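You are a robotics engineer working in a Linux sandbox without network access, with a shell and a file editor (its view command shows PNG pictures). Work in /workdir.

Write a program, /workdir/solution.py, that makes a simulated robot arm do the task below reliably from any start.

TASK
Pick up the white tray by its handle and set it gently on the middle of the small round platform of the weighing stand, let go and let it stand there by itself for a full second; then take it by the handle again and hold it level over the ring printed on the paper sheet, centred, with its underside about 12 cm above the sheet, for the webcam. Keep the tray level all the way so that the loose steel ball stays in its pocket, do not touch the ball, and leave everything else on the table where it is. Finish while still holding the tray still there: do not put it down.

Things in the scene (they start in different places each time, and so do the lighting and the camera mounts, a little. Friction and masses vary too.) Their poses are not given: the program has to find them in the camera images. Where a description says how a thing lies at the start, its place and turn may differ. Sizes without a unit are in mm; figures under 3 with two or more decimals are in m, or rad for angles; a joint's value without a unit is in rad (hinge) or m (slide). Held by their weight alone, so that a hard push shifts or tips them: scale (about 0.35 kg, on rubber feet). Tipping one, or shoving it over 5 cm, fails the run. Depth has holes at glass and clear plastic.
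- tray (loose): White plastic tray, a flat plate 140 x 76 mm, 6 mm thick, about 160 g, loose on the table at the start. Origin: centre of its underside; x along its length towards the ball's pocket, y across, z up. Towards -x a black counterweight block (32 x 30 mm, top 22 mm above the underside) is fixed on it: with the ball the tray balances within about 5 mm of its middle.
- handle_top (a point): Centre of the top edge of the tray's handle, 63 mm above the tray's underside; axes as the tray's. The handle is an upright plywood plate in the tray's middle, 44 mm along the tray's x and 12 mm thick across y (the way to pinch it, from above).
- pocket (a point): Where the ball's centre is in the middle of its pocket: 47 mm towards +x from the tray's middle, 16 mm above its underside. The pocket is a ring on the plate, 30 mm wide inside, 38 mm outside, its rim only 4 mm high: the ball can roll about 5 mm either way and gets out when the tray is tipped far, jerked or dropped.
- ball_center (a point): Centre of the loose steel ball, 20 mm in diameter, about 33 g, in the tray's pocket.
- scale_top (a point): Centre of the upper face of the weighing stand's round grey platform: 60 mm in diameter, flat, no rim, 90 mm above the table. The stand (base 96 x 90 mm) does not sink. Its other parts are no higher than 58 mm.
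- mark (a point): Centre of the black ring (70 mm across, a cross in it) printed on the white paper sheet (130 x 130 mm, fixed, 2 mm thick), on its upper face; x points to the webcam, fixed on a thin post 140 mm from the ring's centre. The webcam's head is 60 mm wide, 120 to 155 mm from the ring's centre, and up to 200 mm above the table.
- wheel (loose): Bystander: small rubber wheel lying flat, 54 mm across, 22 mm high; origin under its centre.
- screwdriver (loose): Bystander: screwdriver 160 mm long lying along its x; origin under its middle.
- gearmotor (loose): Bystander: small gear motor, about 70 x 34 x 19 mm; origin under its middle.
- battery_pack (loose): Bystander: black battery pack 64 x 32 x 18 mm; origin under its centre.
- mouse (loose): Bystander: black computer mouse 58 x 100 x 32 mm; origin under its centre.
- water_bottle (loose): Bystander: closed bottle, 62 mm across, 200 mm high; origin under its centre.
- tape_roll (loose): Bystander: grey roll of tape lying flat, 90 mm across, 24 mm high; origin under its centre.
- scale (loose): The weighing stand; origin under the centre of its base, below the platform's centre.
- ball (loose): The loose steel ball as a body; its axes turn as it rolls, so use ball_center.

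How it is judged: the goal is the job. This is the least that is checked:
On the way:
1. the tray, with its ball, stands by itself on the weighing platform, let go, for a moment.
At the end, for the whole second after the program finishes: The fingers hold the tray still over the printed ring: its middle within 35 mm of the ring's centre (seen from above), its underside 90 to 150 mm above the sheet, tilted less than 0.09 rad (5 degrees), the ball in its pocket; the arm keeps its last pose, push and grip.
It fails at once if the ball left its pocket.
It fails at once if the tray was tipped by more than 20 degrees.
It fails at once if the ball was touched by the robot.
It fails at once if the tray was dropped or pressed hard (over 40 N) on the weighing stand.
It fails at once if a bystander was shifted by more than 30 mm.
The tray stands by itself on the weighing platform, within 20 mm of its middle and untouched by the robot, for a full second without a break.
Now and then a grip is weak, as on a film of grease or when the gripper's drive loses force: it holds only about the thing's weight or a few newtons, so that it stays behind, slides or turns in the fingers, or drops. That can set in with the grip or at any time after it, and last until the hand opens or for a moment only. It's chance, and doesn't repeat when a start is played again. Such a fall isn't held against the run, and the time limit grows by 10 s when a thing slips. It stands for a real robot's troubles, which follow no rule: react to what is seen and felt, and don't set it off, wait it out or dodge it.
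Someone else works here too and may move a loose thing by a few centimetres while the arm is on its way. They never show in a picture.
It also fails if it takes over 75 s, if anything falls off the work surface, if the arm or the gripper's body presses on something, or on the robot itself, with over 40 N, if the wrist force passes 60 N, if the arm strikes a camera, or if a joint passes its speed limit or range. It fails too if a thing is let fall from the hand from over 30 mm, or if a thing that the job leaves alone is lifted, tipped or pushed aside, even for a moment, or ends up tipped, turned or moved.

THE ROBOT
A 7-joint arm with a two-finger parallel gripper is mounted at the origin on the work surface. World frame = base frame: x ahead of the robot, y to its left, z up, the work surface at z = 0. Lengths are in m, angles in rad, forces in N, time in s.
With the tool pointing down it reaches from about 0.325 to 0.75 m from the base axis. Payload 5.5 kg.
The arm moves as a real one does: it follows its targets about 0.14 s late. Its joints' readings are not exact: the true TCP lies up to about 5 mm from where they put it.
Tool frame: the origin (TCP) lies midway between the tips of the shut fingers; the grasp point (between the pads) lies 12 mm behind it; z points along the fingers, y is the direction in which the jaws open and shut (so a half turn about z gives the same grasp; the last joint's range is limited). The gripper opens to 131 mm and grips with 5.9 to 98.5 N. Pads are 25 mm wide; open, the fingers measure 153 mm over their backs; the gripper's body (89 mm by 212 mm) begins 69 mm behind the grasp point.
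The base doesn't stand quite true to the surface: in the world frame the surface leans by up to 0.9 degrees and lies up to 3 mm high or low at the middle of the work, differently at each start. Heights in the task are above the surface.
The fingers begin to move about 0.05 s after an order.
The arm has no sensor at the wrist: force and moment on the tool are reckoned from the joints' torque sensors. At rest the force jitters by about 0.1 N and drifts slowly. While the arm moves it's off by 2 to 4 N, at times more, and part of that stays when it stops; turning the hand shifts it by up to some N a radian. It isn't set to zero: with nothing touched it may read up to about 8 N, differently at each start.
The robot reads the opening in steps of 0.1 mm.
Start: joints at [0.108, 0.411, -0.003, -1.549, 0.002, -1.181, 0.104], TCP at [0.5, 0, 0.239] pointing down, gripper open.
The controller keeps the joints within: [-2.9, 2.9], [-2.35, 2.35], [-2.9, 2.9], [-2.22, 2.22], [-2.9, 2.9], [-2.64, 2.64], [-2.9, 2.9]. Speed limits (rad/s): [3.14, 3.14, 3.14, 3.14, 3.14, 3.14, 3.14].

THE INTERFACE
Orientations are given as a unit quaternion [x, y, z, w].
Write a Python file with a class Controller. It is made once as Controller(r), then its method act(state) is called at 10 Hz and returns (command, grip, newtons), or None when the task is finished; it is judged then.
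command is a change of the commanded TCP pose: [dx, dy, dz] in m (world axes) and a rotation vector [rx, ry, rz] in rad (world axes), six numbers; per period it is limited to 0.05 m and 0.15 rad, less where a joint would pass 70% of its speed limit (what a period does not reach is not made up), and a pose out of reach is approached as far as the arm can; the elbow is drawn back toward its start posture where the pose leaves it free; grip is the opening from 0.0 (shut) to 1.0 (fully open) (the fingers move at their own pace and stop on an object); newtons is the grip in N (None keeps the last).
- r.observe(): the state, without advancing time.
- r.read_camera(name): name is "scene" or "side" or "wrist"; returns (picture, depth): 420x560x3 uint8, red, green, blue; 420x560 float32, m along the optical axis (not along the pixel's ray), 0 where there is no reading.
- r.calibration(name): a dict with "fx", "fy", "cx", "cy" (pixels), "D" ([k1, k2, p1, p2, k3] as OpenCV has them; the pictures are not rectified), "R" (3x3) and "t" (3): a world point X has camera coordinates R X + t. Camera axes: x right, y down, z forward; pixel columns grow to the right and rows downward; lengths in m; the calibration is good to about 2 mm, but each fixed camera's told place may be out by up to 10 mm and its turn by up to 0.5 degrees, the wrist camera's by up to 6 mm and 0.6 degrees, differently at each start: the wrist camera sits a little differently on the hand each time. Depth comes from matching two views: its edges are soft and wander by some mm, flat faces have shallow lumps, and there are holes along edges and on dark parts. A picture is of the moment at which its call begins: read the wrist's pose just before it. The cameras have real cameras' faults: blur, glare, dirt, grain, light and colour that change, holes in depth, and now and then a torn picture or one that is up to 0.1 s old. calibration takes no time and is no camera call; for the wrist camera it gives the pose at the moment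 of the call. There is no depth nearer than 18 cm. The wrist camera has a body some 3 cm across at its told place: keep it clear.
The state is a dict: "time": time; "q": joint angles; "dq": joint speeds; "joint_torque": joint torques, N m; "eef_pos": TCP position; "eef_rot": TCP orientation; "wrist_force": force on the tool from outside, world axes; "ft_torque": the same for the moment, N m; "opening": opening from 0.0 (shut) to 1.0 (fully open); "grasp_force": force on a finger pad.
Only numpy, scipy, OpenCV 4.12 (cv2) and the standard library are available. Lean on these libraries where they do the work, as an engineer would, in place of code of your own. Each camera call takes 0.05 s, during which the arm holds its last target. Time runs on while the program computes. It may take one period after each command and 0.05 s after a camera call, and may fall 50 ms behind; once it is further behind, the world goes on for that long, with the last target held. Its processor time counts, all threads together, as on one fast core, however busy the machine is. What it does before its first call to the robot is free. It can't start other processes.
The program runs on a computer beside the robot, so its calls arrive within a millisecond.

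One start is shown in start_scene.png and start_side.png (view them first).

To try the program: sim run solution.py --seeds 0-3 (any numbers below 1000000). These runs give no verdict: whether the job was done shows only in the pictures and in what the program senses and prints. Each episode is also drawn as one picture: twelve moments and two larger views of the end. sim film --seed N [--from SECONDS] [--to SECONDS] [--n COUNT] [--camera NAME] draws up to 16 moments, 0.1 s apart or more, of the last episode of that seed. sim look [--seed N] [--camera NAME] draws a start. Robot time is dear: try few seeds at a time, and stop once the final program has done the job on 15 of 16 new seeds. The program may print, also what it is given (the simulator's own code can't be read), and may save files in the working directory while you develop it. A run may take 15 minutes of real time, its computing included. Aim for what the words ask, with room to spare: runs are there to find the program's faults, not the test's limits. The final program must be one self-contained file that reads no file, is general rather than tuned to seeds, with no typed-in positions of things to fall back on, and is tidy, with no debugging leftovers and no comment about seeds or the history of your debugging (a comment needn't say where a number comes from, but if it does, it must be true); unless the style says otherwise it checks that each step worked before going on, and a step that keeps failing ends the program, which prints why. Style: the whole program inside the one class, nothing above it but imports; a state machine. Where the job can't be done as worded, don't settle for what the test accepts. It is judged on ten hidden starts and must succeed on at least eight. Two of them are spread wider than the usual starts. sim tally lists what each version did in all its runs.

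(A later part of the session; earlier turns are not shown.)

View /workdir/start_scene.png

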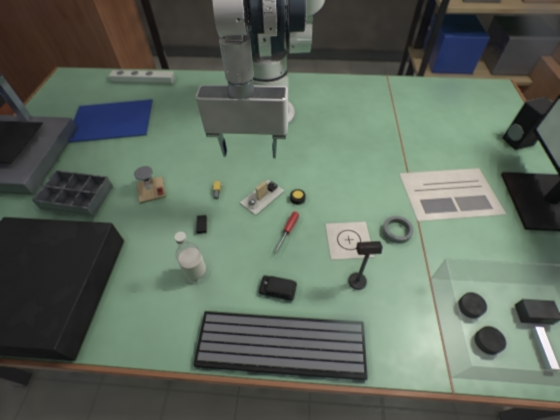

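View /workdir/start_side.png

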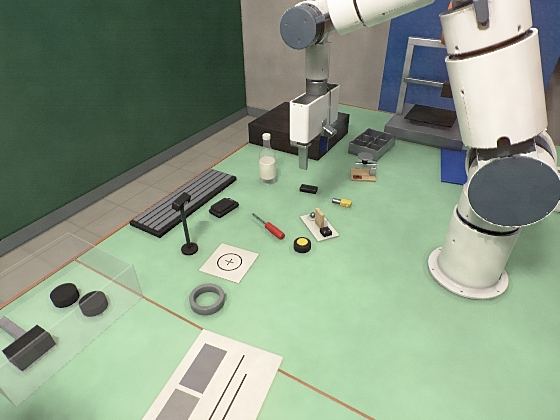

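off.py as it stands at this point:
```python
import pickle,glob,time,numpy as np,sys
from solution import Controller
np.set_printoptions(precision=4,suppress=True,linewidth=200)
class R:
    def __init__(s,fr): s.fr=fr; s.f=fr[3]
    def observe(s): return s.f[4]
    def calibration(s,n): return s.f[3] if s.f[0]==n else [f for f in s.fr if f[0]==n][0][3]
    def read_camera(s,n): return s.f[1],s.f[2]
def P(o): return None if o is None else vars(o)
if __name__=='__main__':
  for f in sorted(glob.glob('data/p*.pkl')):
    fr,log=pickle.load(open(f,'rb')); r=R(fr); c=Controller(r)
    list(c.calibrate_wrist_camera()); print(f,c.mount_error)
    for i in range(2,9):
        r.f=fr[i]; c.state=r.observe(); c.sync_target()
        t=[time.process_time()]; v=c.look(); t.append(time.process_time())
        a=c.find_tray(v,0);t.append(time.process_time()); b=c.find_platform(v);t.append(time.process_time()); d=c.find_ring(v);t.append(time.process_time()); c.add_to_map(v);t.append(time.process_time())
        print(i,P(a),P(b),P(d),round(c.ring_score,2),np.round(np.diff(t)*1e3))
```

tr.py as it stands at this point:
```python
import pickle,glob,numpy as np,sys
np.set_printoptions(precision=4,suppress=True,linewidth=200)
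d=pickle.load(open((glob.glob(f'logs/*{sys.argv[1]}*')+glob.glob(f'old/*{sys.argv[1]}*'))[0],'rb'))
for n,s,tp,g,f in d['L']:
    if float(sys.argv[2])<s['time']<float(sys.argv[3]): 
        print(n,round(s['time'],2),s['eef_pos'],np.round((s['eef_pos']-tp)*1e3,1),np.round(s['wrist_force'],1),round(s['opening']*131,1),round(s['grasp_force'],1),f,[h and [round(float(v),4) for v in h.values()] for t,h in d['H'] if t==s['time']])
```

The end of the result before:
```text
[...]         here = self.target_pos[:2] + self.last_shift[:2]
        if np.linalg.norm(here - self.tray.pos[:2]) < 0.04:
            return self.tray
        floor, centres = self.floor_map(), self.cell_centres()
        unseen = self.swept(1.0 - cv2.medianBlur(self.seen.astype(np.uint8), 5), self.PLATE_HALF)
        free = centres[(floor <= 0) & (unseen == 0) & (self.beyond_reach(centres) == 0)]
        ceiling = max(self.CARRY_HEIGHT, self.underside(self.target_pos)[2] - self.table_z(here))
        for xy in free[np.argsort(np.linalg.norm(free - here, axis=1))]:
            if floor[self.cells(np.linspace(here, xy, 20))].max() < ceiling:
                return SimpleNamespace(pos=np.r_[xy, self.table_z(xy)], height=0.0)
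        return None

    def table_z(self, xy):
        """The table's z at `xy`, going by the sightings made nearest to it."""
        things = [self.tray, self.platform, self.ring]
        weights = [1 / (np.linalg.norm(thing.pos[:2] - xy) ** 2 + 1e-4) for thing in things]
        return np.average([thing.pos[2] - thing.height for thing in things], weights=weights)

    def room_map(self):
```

```bash
cd /workdir; cat > occ.py <<'E'
from off import *
import io,contextlib,copy
for f in sorted(glob.glob('logs/*')):
    d=pickle.load(open(f,'rb')); fr=d['F']; r=R(fr)
    with contextlib.redirect_stdout(io.StringIO()): c=Controller(r)
    c.mount_error=d['mount']; sv=None; last=None
    for x in fr:
        if x[0]!='wrist' or x[5] not in('survey','to_stand'): continue
        r.f=x; c.state=r.observe(); c.sync_target(); v=c.look(); p=c.find_platform(v)
        if x[5]=='survey': sv=c.better(sv,p)
        elif p: last=(v,p,c.target_rot.apply([0,1,0])[:2],c.target_pos[:2])
    v,p,y,h=last; out=[]
    for w in (.034,.030,.027,.024):
        v2=copy.copy(v); v2.height=v.height.copy(); v2.height[(v.points[...,:2]-v.eye[:2])@y*((v.eye[2]-p.pos[2])/(v.eye[2]-v.points[...,2]+1e-9))+v.eye[:2]@y<p.pos[:2]@y+.03-w]=np.nan
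        q=c.find_platform(v2); out.append(q and round(np.linalg.norm(q.pos-p.pos)*1e3,1).item())
    print(f,'shift from survey',np.round((p.pos-sv.pos)*1e3,1),round(np.linalg.norm((p.pos-sv.pos)[:2])*1e3),'side',round((p.pos[:2]-h)@y,3),out)
E
python3 occ.py 2>&1 | grep -v Warn
```

```text
logs/20268_21766.pkl shift from survey [-0.1  2.8 -0.4] 3 side 0.049 [0.0, 0.1, 0.2, 0.2]
logs/20268_21769.pkl shift from survey [-18.3  15.1  -1. ] 24 side 0.036 [0.0, 0.0, 0.0, 0.1]
logs/20269_21765.pkl shift from survey [24.7 17.3  0. ] 30 side 0.052 [0.0, 0.1, 0.1, 0.1]
logs/20269_21768.pkl shift from survey [0.5 1.9 1.6] 2 side 0.05 [0.0, 0.0, 0.0, 0.1]
logs/20467_15998.pkl shift from survey [-31.  -14.8  -0.4] 34 side 0.05 [0.0, None, None, None]
logs/20477_17522.pkl shift from survey [-2.6 -0.6 -0.7] 3 side 0.051 [0.0, 0.1, 0.0, 0.0]
logs/20480_17869.pkl shift from survey [ 1.5 -1.8  0.2] 2 side 0.054 [0.1, 0.1, 0.1, 0.1]
logs/20482_17894.pkl shift from survey [-25.9  20.6   0.6] 33 side 0.052 [0.0, 0.0, 0.1, 0.1]
```

```bash
cd /workdir; sim run solution.py --seeds 100-107 > r1.txt; awk '/ s  [a-z_]+$/{printf "%s:%s ",$1,$3;next}{print}' r1.txt
```

```text
seed 100: ran (42.22 s, 0.12 s of it while the program computed)
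  peaks (forces smoothed over 0.04 s; joint_speed as a share of its limit): {'wrist_N': 4.45, 'joint_speed': 0.3}
  printed:
0.1:survey 5.5:approach 12.2:grasp 13.6:lift 14.8:to_stand 23.6:set_down 28.2:stand_alone       it stands 0.9 mm from the platform's middle
29.5:grasp 30.9:lift       setback: the grip gave way
30.9:set_down 33.0:grasp 34.7:lift 35.9:to_ring 40.5:show 40.9:done seed 101: ran (34.94 s, 0.14 s of it while the program computed)
  peaks (forces smoothed over 0.04 s; joint_speed as a share of its limit): {'wrist_N': 4.55, 'joint_speed': 0.3}
  printed:
0.1:survey 5.5:approach 12.2:grasp 13.6:lift 14.8:to_stand 21.2:set_down 25.6:stand_alone       it stands 1.6 mm from the platform's middle
26.9:grasp 28.3:lift 29.5:to_ring 33.2:show 33.6:done seed 102: ran (40.23 s, 0.13 s of it while the program computed)
  peaks (forces smoothed over 0.04 s; joint_speed as a share of its limit): {'wrist_N': 7.1, 'joint_speed': 0.46}; upsets: ['scale was moved 26 mm at 17.1 s']
  printed:
0.1:survey 5.5:approach 12.0:grasp 13.4:lift 14.6:to_stand       setback: the platform is not where it was
20.3:find_stand 22.0:to_stand 23.8:set_down 28.2:stand_alone       it stands 1.1 mm from the platform's middle
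29.5:grasp 30.9:lift 32.1:to_ring 38.5:show 38.9:done seed 103: ran (34.01 s, 0.06 s of it while the program computed)
  peaks (forces smoothed over 0.04 s; joint_speed as a share of its limit): {'wrist_N': 6.8, 'joint_speed': 0.37}; upsets: ['scale was moved 18 mm at 18.1 s']
  printed:
0.1:survey 5.4:approach 11.8:grasp 13.1:lift 14.3:to_stand 21.2:set_down 25.8:stand_alone       it stands 1.1 mm from the platform's middle
27.1:grasp 28.5:lift 29.7:to_ring 32.3:show 32.7:done seed 104: ran (41.0 s, 0.05 s of it while the program computed)
  peaks (forces smoothed over 0.04 s; joint_speed as a share of its limit): {'wrist_N': 7.8, 'joint_speed': 0.31}
  printed:
0.1:survey 5.4:approach 11.2:grasp 12.6:lift 13.8:to_stand       setback: the grip gave way
14.0:set_down 16.5:grasp 18.4:lift 19.6:to_stand 26.9:set_down 31.4:stand_alone       it stands 1.2 mm from the platform's middle
32.7:grasp 34.1:lift 35.3:to_ring 39.2:show 39.6:done seed 105: ran (34.32 s, 0.12 s of it while the program computed)
  peaks (forces smoothed over 0.04 s; joint_speed as a share of its limit): {'wrist_N': 5.58, 'joint_speed': 0.36}; upsets: ['scale was moved 29 mm at 10.4 s']
  printed:
0.1:survey 5.4:approach 10.7:grasp 12.1:lift 13.3:to_stand 18.1:set_down 22.8:stand_alone       it stands 1.0 mm from the platform's middle
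24.1:grasp 25.5:lift 26.7:to_ring 32.6:show 33.0:done seed 106: ran (38.15 s, 0.05 s of it while the program computed)
  peaks (forces smoothed over 0.04 s; joint_speed as a share of its limit): {'wrist_N': 7.64, 'joint_speed': 0.3}
  printed:
0.1:survey 5.4:approach 12.4:grasp 13.8:lift 15.0:to_stand 24.6:set_down 29.0:stand_alone       it stands 1.7 mm from the platform's middle
30.3:grasp 32.0:lift 33.2:to_ring 36.4:show 36.8:done seed 107: ran (35.73 s, 0.13 s of it while the program computed)
  peaks (forces smoothed over 0.04 s; joint_speed as a share of its limit): {'wrist_N': 8.71, 'joint_speed': 0.3}
  printed:
0.1:survey 5.5:approach 12.4:grasp 13.8:lift 15.0:to_stand 21.9:set_down 26.4:stand_alone       it stands 0.7 mm from the platform's middle
27.7:grasp 29.1:lift 30.3:to_ring 34.0:show 34.4:done seed 100 drawn, picture: /workdir/pics/film_48_100.png
seed 101 drawn, picture: /workdir/pics/film_48_101.png
seed 102 drawn, picture: /workdir/pics/film_48_102.png
seed 103 drawn, picture: /workdir/pics/film_48_103.png
seed 104 drawn, picture: /workdir/pics/film_48_104.png
seed 105 drawn, picture: /workdir/pics/film_48_105.png
seed 106 drawn, picture: /workdir/pics/film_48_106.png
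seed 107 drawn, picture: /workdir/pics/film_48_107.png
8 run
```

```bash
cd /workdir; sim run solution.py --seeds 108-115 > r2.txt; awk '/ s  [a-z_]+$/{printf "%s:%s ",$1,$3;next}{print}' r2.txt; python3 - <<'E'
import cv2,numpy as np,glob
for name,rng in (('a.png',range(100,108)),('b.png',range(108,116))):
    t=[]
    for s in rng:
        im=cv2.imread(glob.glob(f'pics/film_*_{s}.png')[0])[675:]
        o=np.hstack([cv2.resize(im[60:360,150:450],(400,400)),cv2.resize(im[60:360,720:1060],(560,494),interpolation=cv2.INTER_CUBIC)[47:447]]); cv2.putText(o,str(s),(5,25),0,.9,(0,255,255),2); t.append(o)
    cv2.imwrite(name,np.vstack([np.hstack(t[i:i+2]) for i in range(0,8,2)]))
E
```

View /workdir/a.png

View /workdir/b.png

```text
seed 108: ran (35.36 s, 0.16 s of it while the program computed)
  peaks (forces smoothed over 0.04 s; joint_speed as a share of its limit): {'wrist_N': 7.66, 'joint_speed': 0.33}; upsets: ['scale was moved 27 mm at 17.6 s']
  printed:
0.1:survey 5.5:approach 12.1:grasp 13.4:lift 14.6:to_stand 20.5:set_down 25.2:stand_alone       it stands 1.3 mm from the platform's middle
26.5:grasp 28.5:lift 29.7:to_ring 33.6:show 34.0:done seed 109: ran (40.35 s)
  peaks (forces smoothed over 0.04 s; joint_speed as a share of its limit): {'wrist_N': 6.56, 'joint_speed': 0.39}
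  printed:
0.0:survey 5.3:approach 11.8:grasp 13.2:lift 14.3:to_stand 25.3:set_down 29.9:stand_alone       it stands 0.8 mm from the platform's middle
31.1:grasp 33.1:lift 34.4:to_ring 38.6:show 39.0:done seed 110: ran (37.5 s, 0.05 s of it while the program computed)
  peaks (forces smoothed over 0.04 s; joint_speed as a share of its limit): {'wrist_N': 7.79, 'joint_speed': 0.3}
  printed:
0.0:survey 5.4:approach 11.9:grasp 13.3:lift 14.5:to_stand 23.8:set_down 28.5:stand_alone       it stands 1.5 mm from the platform's middle
29.8:grasp 31.5:lift 32.7:to_ring 35.8:show 36.1:done seed 111: ran (38.75 s)
  peaks (forces smoothed over 0.04 s; joint_speed as a share of its limit): {'wrist_N': 7.59, 'joint_speed': 0.3}
  printed:
0.0:survey 5.3:approach 12.3:grasp 13.7:lift 14.8:to_stand 23.9:set_down 28.2:stand_alone       it stands 1.0 mm from the platform's middle
29.6:grasp 30.9:lift 32.1:to_ring 37.0:show 37.4:done seed 112: ran (32.65 s)
  peaks (forces smoothed over 0.04 s; joint_speed as a share of its limit): {'wrist_N': 10.0, 'joint_speed': 0.3}
  printed:
0.0:survey 5.3:approach 10.3:grasp 11.7:lift 12.8:to_stand 19.6:set_down 24.0:stand_alone       it stands 2.8 mm from the platform's middle
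25.3:grasp 27.1:lift 28.3:to_ring 30.9:show 31.3:done seed 113: ran (35.15 s)
  peaks (forces smoothed over 0.04 s; joint_speed as a share of its limit): {'wrist_N': 7.47, 'joint_speed': 0.54}
  printed:
0.0:survey 5.3:approach 11.4:grasp 12.8:lift 13.9:to_stand 19.1:set_down 23.4:stand_alone       it stands 1.1 mm from the platform's middle
24.8:grasp 26.1:lift 27.4:to_ring 33.4:show 33.8:done seed 114: ran (37.45 s)
  peaks (forces smoothed over 0.04 s; joint_speed as a share of its limit): {'wrist_N': 6.91, 'joint_speed': 0.41}
  printed:
0.0:survey 5.3:approach 11.0:grasp 12.3:lift 13.6:to_stand 20.3:set_down 24.9:stand_alone       it stands 1.0 mm from the platform's middle
26.1:grasp 27.6:lift 28.8:to_ring 35.7:show 36.1:done seed 115: ran (43.45 s)
  peaks (forces smoothed over 0.04 s; joint_speed as a share of its limit): {'wrist_N': 10.0, 'joint_speed': 0.34}
  printed:
0.0:survey 10.2:approach 16.1:grasp 17.5:lift 18.7:to_stand 25.4:set_down 29.9:stand_alone       it stands 2.7 mm from the platform's middle
31.1:grasp 33.0:lift 34.1:to_ring 41.7:show 42.1:done seed 108 drawn, picture: /workdir/pics/film_56_108.png
seed 109 drawn, picture: /workdir/pics/film_56_109.png
seed 110 drawn, picture: /workdir/pics/film_56_110.png
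seed 111 drawn, picture: /workdir/pics/film_56_111.png
seed 112 drawn, picture: /workdir/pics/film_56_112.png
seed 113 drawn, picture: /workdir/pics/film_56_113.png
seed 114 drawn, picture: /workdir/pics/film_56_114.png
seed 115 drawn, picture: /workdir/pics/film_56_115.png
8 run
```

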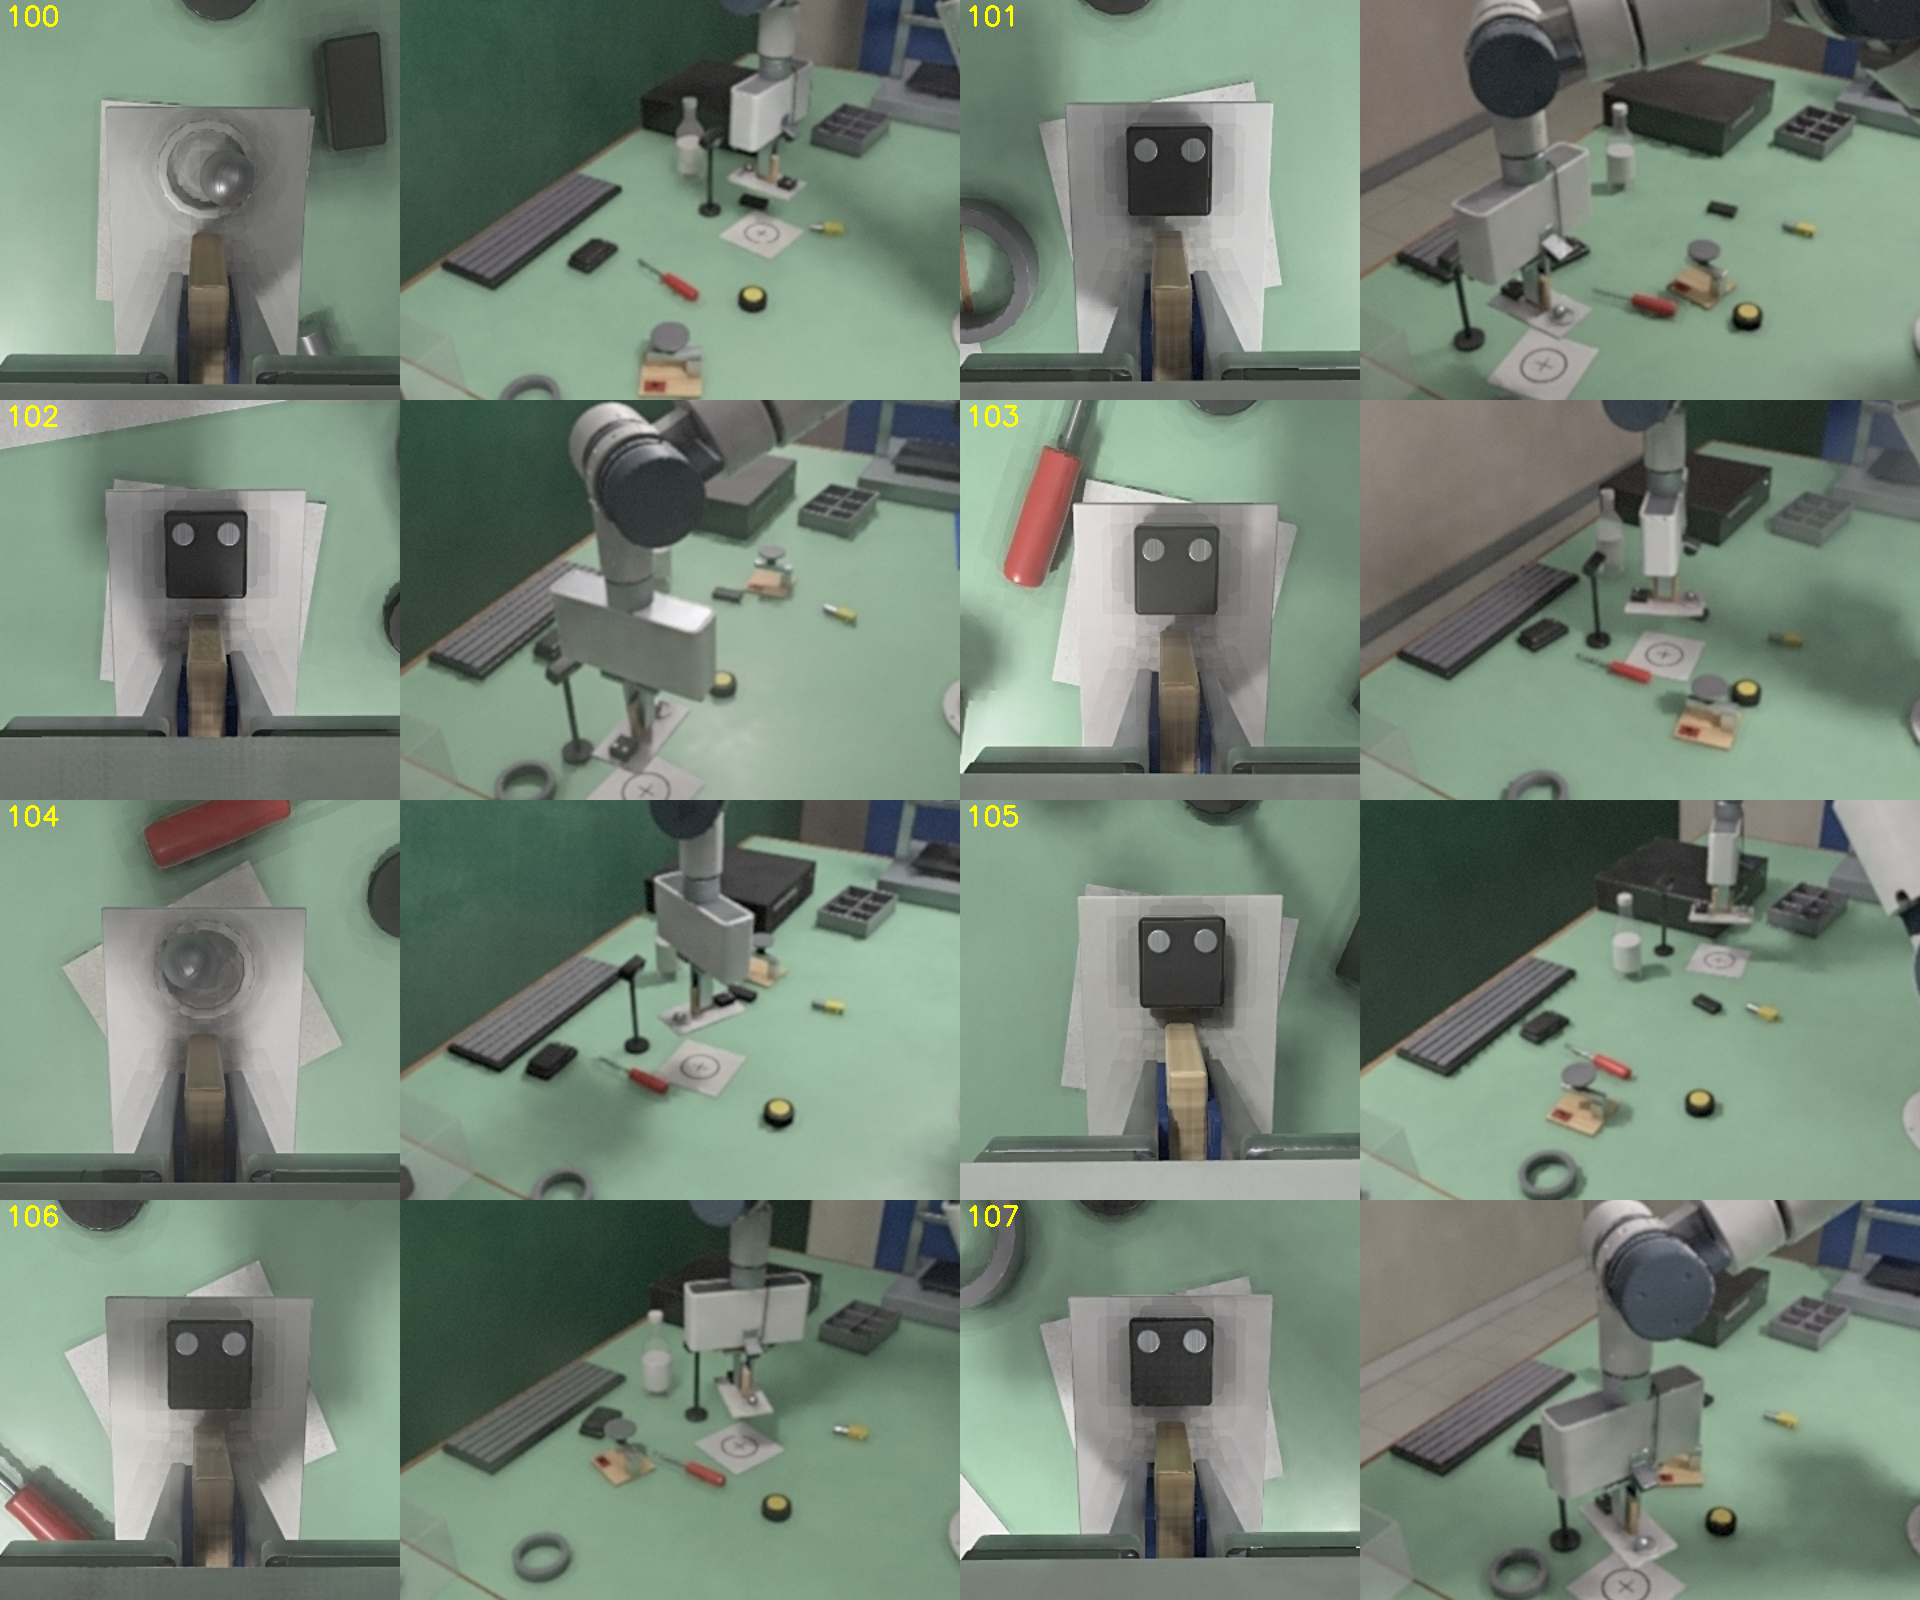

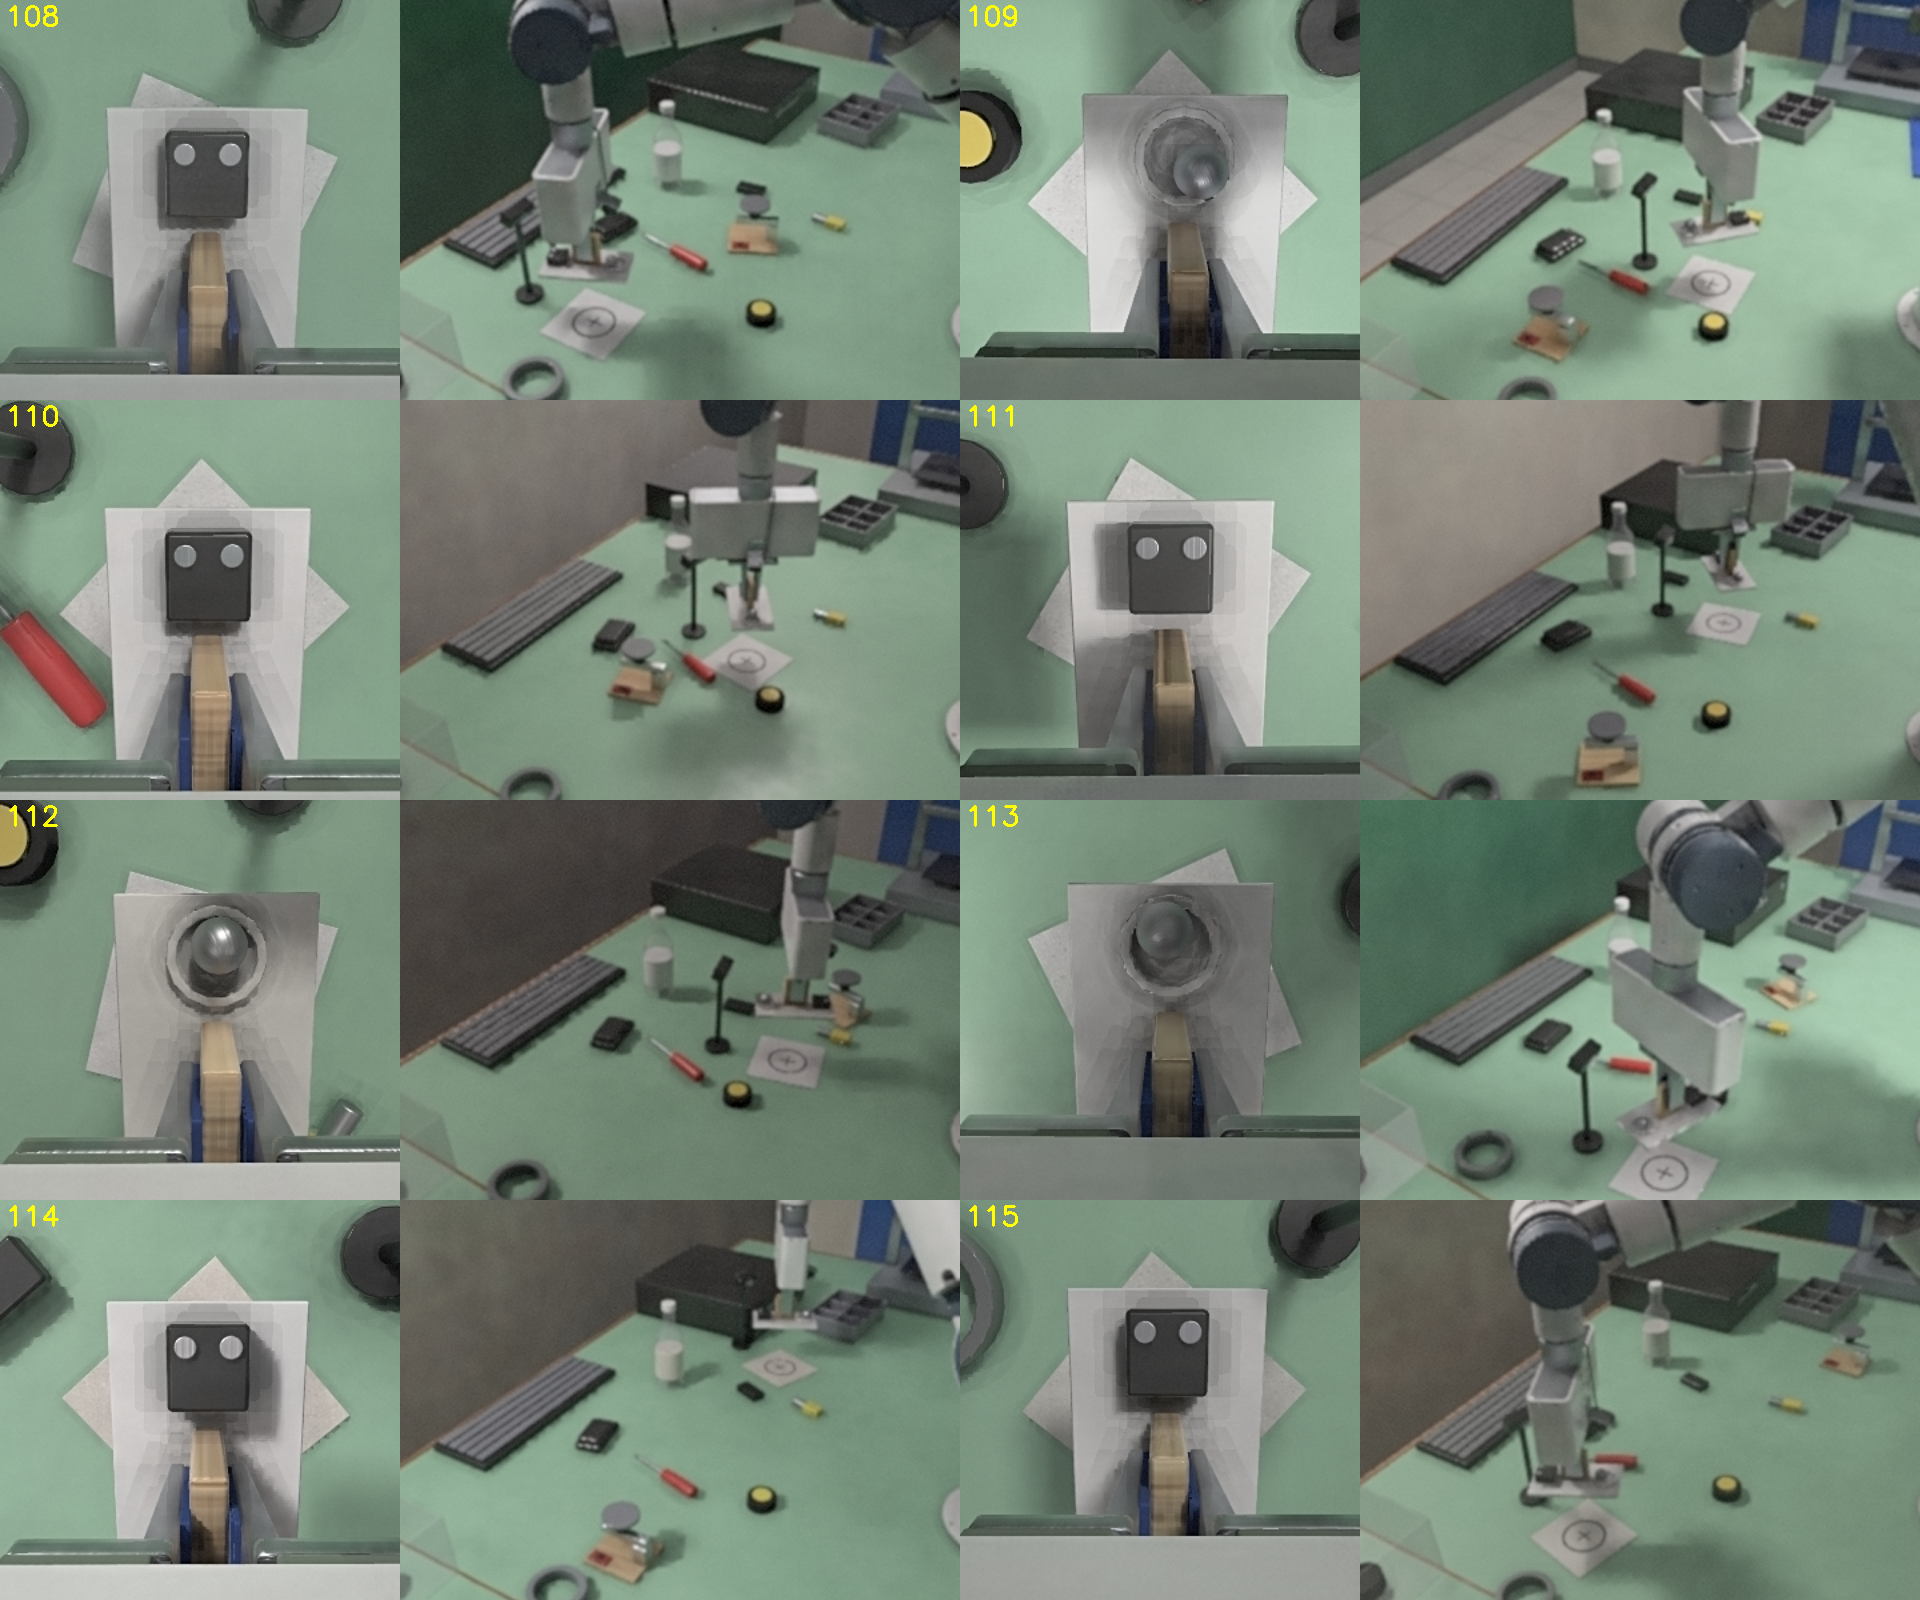

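```bash
cd /workdir; python3 - <<'E'
import cv2,numpy as np,glob
t=[]
for s,(x,y) in {102:(245,330),103:(305,205),105:(362,112),108:(188,262),110:(350,205),111:(370,172),114:(385,120),115:(215,277)}.items():
    im=cv2.imread(glob.glob(f'pics/film_*_{s}.png')[0])[675:]
    c=cv2.resize(cv2.getRectSubPix(im,(80,80),(720+x*340/560,60+(y+47)*300/494)),(400,400),interpolation=cv2.INTER_CUBIC); c=cv2.normalize(c,None,0,255,cv2.NORM_MINMAX); cv2.putText(c,str(s),(5,25),0,.9,(0,255,255),2); t.append(c)
cv2.imwrite('a.png',np.vstack([np.hstack(t[:4]),np.hstack(t[4:])]))
E
sim tally; grep -n -i "seed\|debug\|open(" solution.py; wc -l solution.py
```

View /workdir/a.png

```text
version 1, probe.py: 4 runs, on seeds 0-3; peak wrist force 1 N, highest fall 0 mm, largest shift of a thing to be left alone 0 mm
version 2, probe.py: 4 runs, on seeds 4-7; peak wrist force 2 N, highest fall 0 mm, largest shift of a thing to be left alone 0 mm
version 3, dev.py: 4 runs, on seeds 0-3; peak wrist force 12 N, highest fall 0 mm, largest shift of a thing to be left alone 0 mm
version 4, dev.py: 6 runs, on seeds 0,4-8; peak wrist force 60 N, highest fall 0 mm, largest shift of a thing to be left alone 0 mm
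version 5, dev.py: 6 runs, on seeds 0,9-13; peak wrist force 14 N, highest fall 0 mm, largest shift of a thing to be left alone 0 mm
version 6, dev.py: 3 runs, on seeds 14-16; peak wrist force 13 N, highest fall 3 mm, largest shift of a thing to be left alone 0 mm
version 7, dev.py: 3 runs, on seeds 17-19; peak wrist force 9 N, highest fall 19 mm, largest shift of a thing to be left alone 23 mm
version 8, dev.py: 2 runs, on seeds 20-21; peak wrist force 3 N, highest fall 0 mm, largest shift of a thing to be left alone 0 mm
version 9, dev.py: 8 runs, on seeds 20-27; peak wrist force 14 N, highest fall 1 mm, largest shift of a thing to be left alone 0 mm
version 10, solution.py as it stands: 16 runs, on seeds 100-115; peak wrist force 10 N, highest fall 2 mm, largest shift of a thing to be left alone 0 mm
782 solution.py
```

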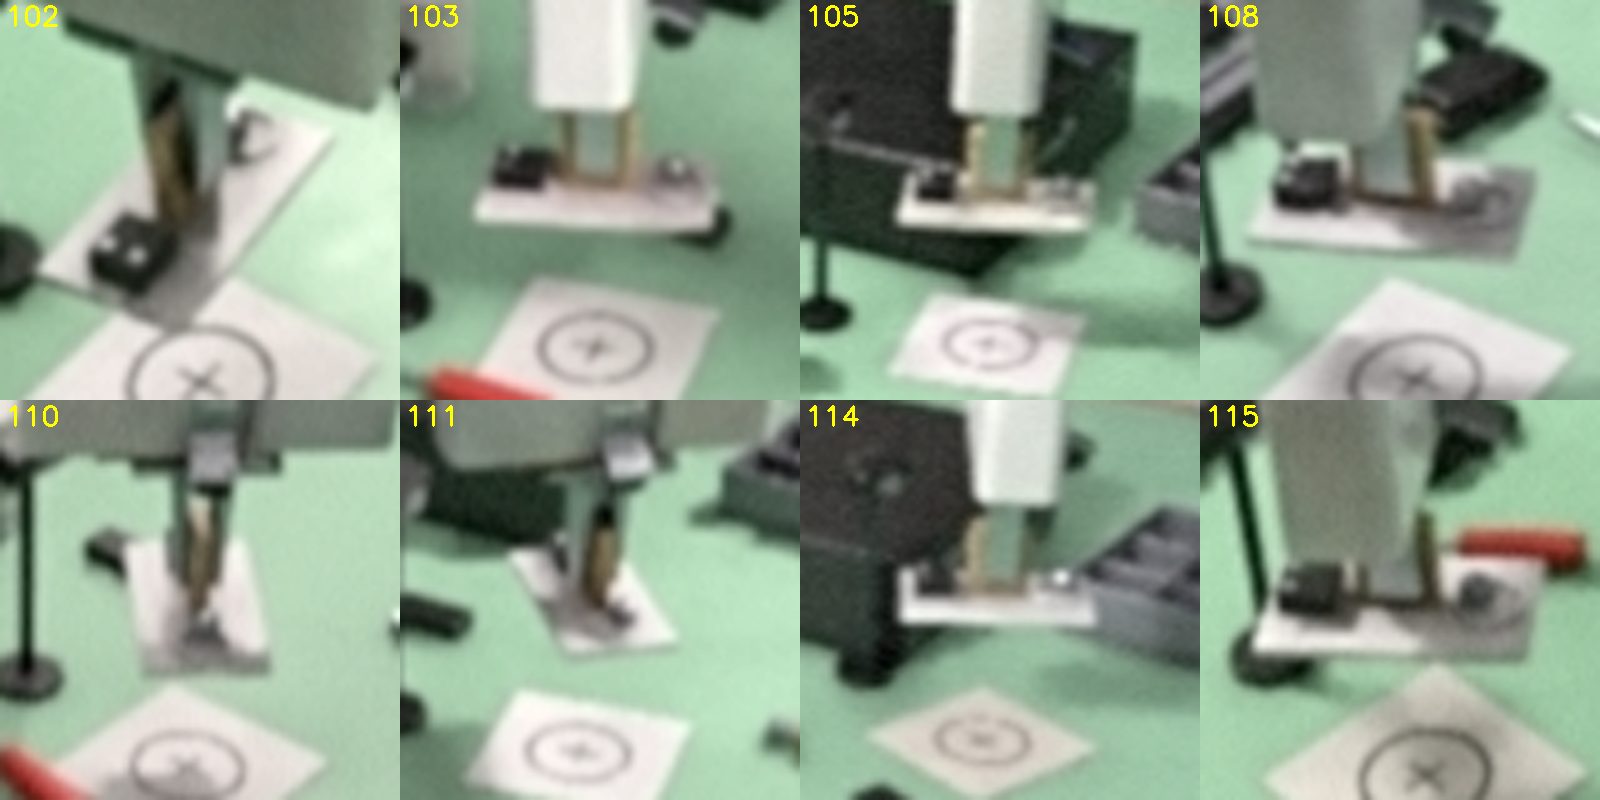

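```bash
cd /workdir; python3 - <<'E'
import cv2,numpy as np,glob,pickle
rows=[]
for t in ('19711','19715','19714'):
    d=pickle.load(open(glob.glob(f'old/19719_{t}*')[0],'rb')); F=d['F']
    rows.append(np.hstack([cv2.resize(f[1][130:330,110:450,::-1],None,fx=2.5,fy=2.5) for f in (F[0],F[-2])]))
cv2.imwrite('a.png',np.vstack(rows))
E
python3 tr.py 19714 33.6 36.2; sim film --seed 17 --from 36.6 --to 38.4 --n 12 --camera wrist; sim film --seed 19 --from 34.2 --to 36.0 --n 12 --camera wrist
```

View /workdir/a.png

```text
to_ring 33.75 [ 0.3926 -0.2342  0.1454] [  0.6 -57.6   0.6] [ 0.7 -5.1  0.1] 11.9 35.0 35.0 [[0.0204, -0.004]]
set_down 33.9 [ 0.3929 -0.2068  0.1455] [  3.  -51.3   6.1] [ 0.6 -4.5  0. ] 12.0 6.0 98.0 [[0.0204, -0.0052], [0.0205, -0.0068], [0.0205, -0.0071]]
set_down 34.15 [ 0.3933 -0.176   0.1454] [  7.3 -32.8  15.7] [ 1.6 -6.4  0.9] 12.0 6.0 98.0 [[0.0204, -0.0048]]
set_down 34.3 [ 0.3903 -0.1577  0.1394] [  9.7 -17.6  22.8] [-0.3 -3.2  1.1] 12.0 6.0 98.0 [[0.0206, -0.0103]]
set_down 34.45 [ 0.3871 -0.1444  0.1312] [12.9  2.4 29.9] [ 0.3 -2.6  1.4] 12.0 6.0 98.0 [[0.0205, -0.0064]]
set_down 34.6 [ 0.3824 -0.1413  0.1197] [15.1 22.2 34.4] [ 0.3 -1.4  2. ] 12.0 5.1 98.0 [[0.0204, -0.006]]
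set_down 34.75 [ 0.3761 -0.1456  0.1037] [13.5 33.6 29.5] [-1.1 -1.9  1.4] 12.0 3.3 98.0 [[0.0202, -0.001]]
set_down 34.9 [ 0.3685 -0.1616  0.0875] [ 8.8 27.4 19.9] [-2.1 -1.5 -0.2] 12.0 1.5 98.0 [[0.0204, -0.0059]]
set_down 35.05 [ 0.3628 -0.1784  0.0758] [ 4.8 16.7 10.8] [-2.1 -2.9  3.4] 12.0 0.2 98.0 [[0.0251, 0.0027]]
set_down 35.2 [ 0.3588 -0.189   0.0686] [ 2.2 10.7 -3.7] [-1.5 -1.4  3.2] 12.1 0.0 98.0 [[0.0624, -0.0271]]
set_down 35.35 [ 0.3559 -0.1947  0.0656] [ -0.1   7.  -16.9] [ 0.3 -1.9  2.2] 12.1 0.0 98.0 [[0.0625, -0.0266]]
set_down 35.5 [ 0.3541 -0.1976  0.069 ] [ -1.4   5.6 -13.6] [-0.6 -3.1  1.9] 12.1 0.0 98.0 [[0.0662, -0.0267]]
set_down 35.65 [ 0.357 -0.2    0.08 ] [ 1.5  3.2 -2.6] [ 1.2 -3.2  2. ] 12.1 0.0 8.0 [[0.0782, 0.0234]]
set_down 35.8 [ 0.3557 -0.2024  0.0821] [ 0.2  0.8 -0.5] [ 0.4 -2.9  1.6] 7.2 0.0 8.0 []
dropped 35.9 [ 0.3557 -0.2031  0.0825] [0. 0. 0.] [ 0.8 -2.4  2. ] 0.8 0.0 8.0 []
approach 36.0 [ 0.3555 -0.2038  0.0829] [-0.2 -0.7 -0.8] [ 0.6 -2.5  1.8] 0.4 0.0 8.0 []
approach 36.1 [ 0.3553 -0.2043  0.0832] [-0.4 -1.2 -6.8] [ 0.5 -2.1  2. ] 0.4 0.0 8.0 []
picture: /workdir/pics/part_3_17.png
picture: /workdir/pics/part_4_19.png
```

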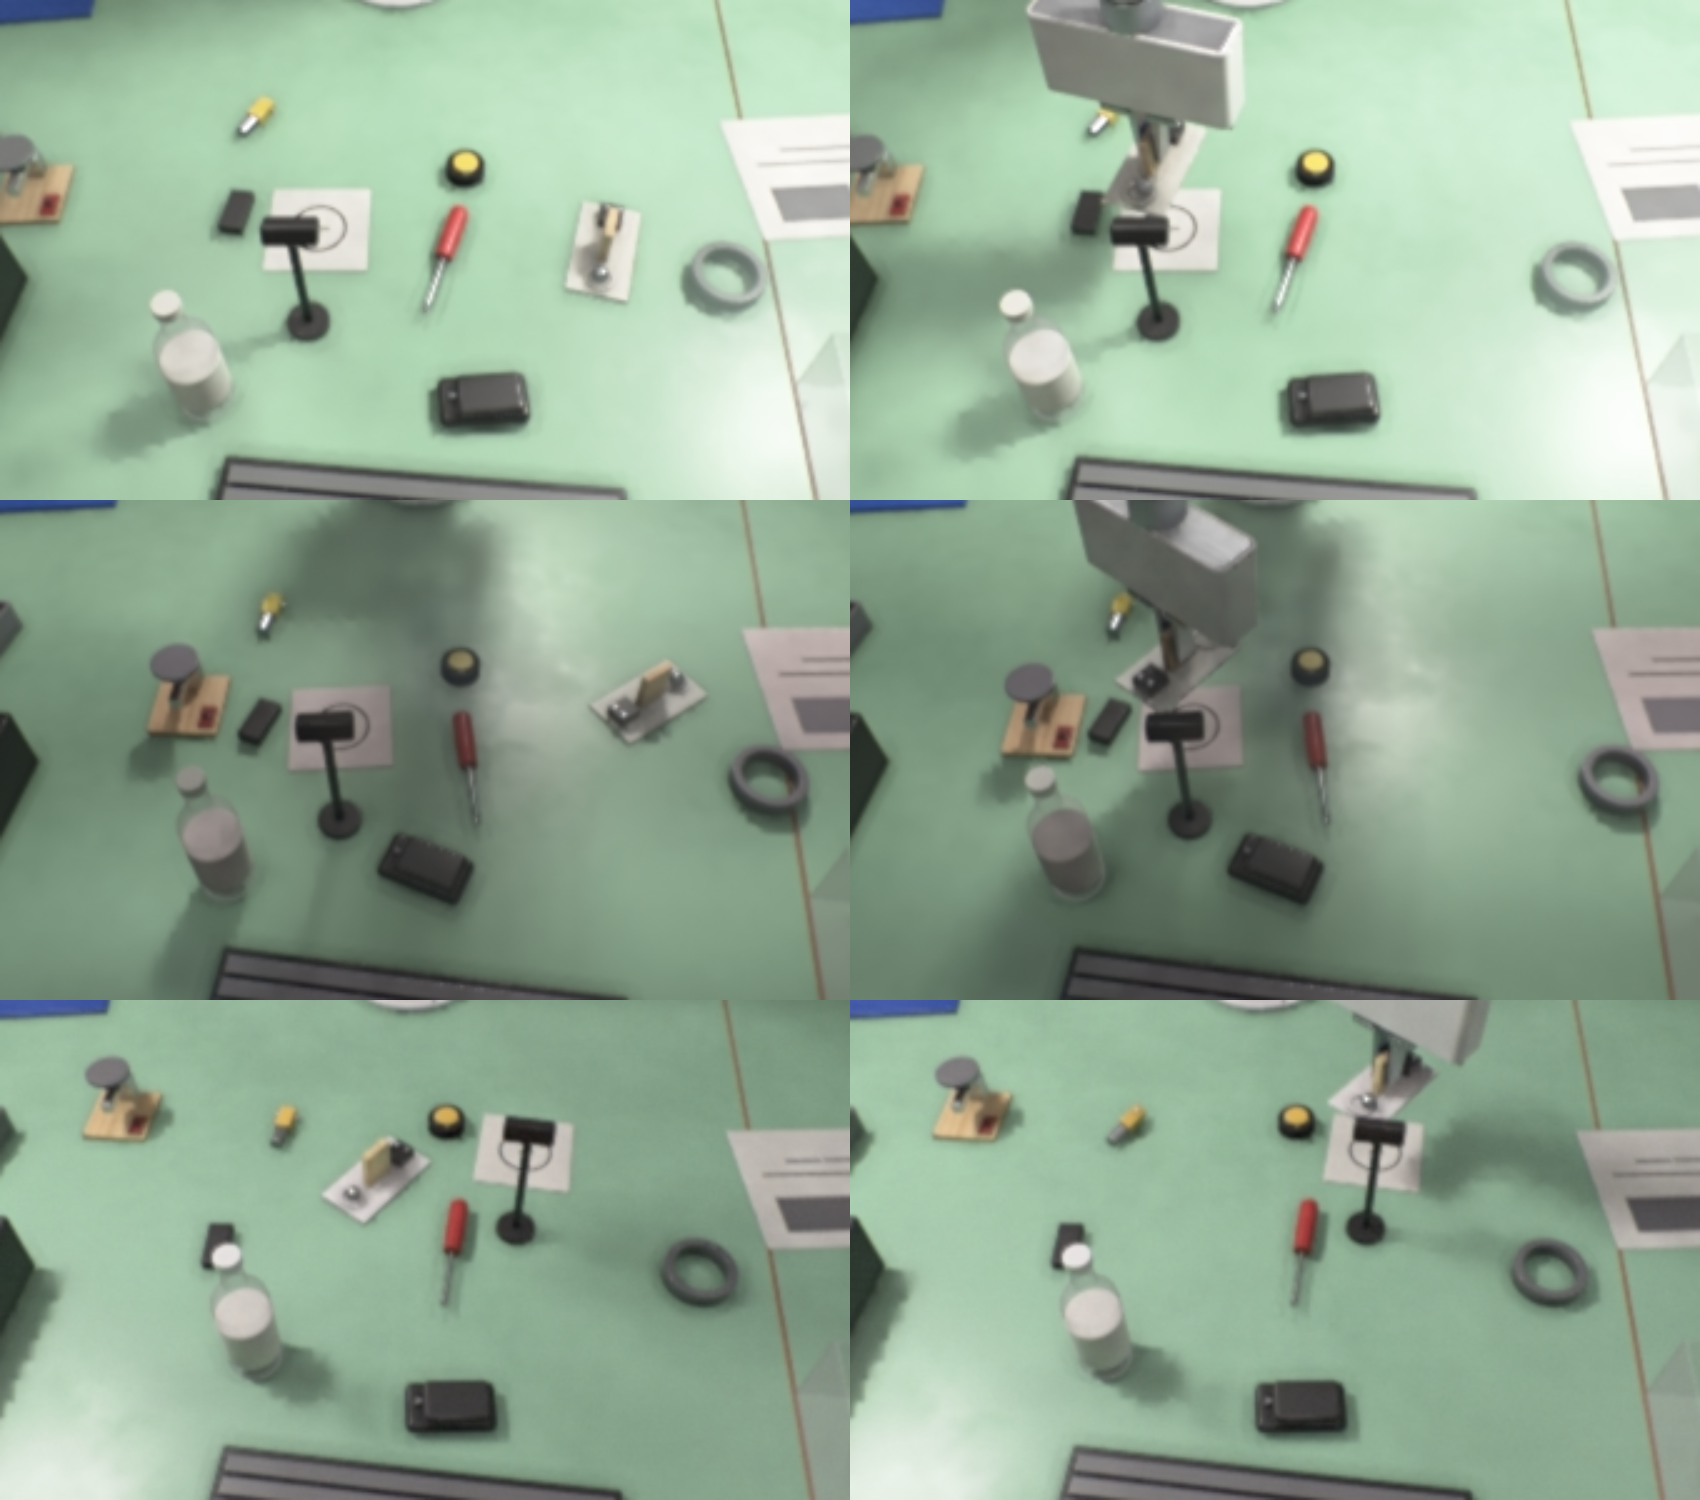

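View /workdir/pics/part_4_19.png

View /workdir/pics/part_3_17.png

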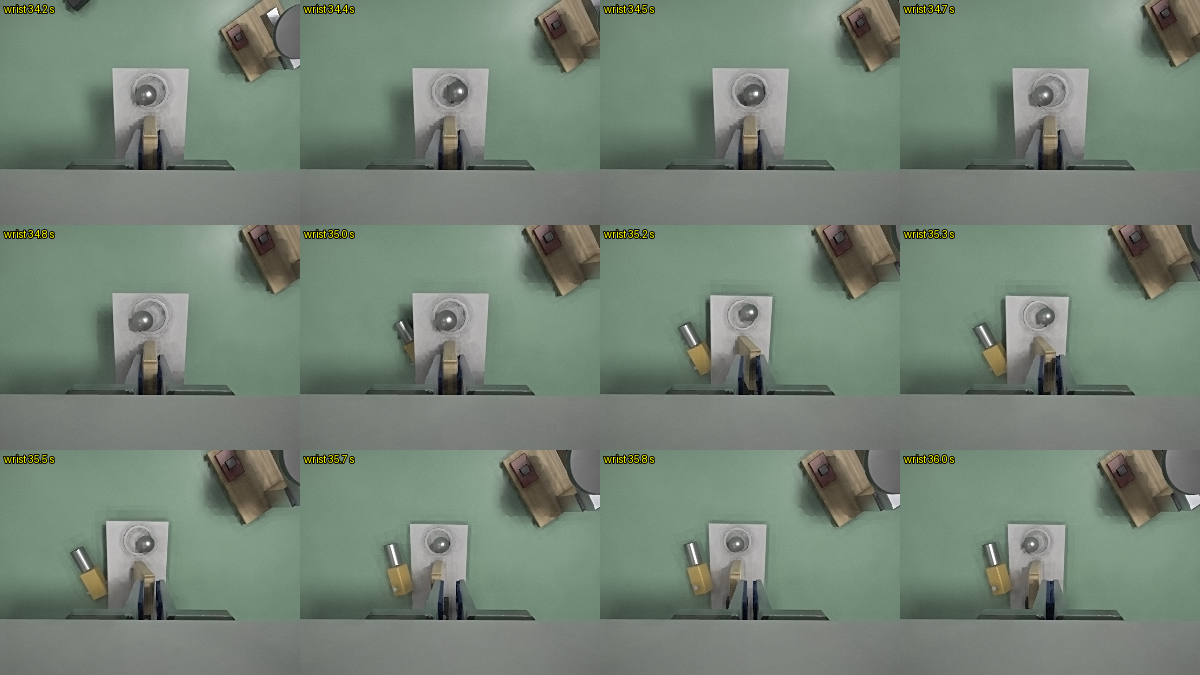

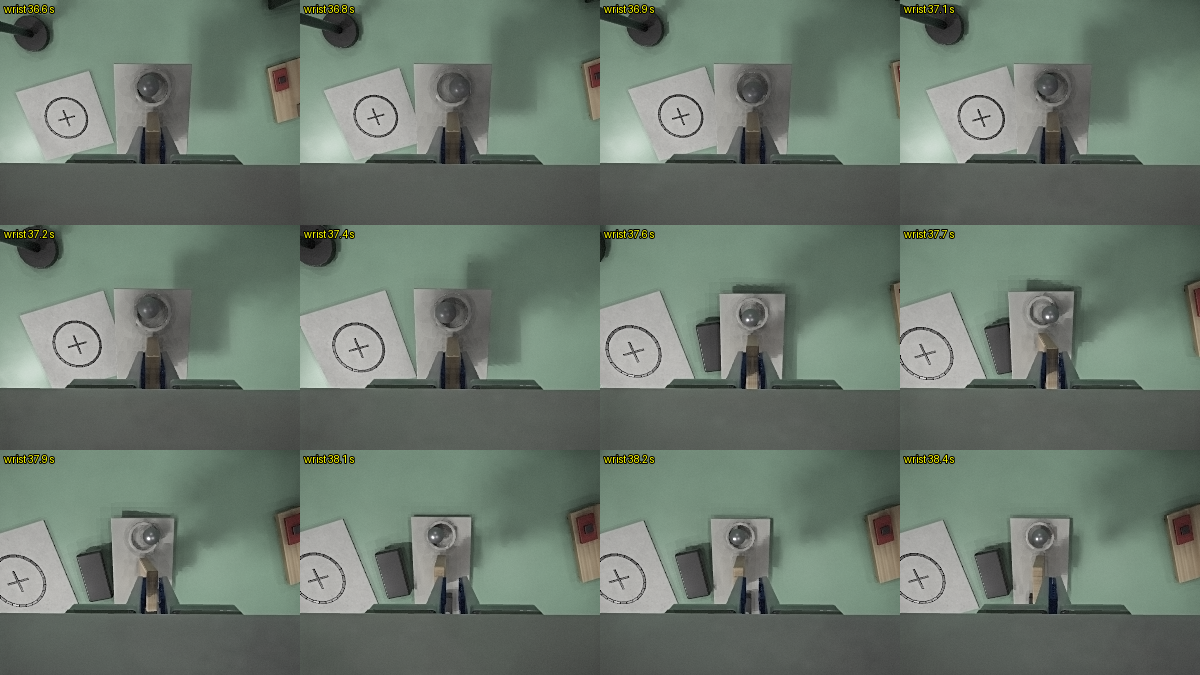

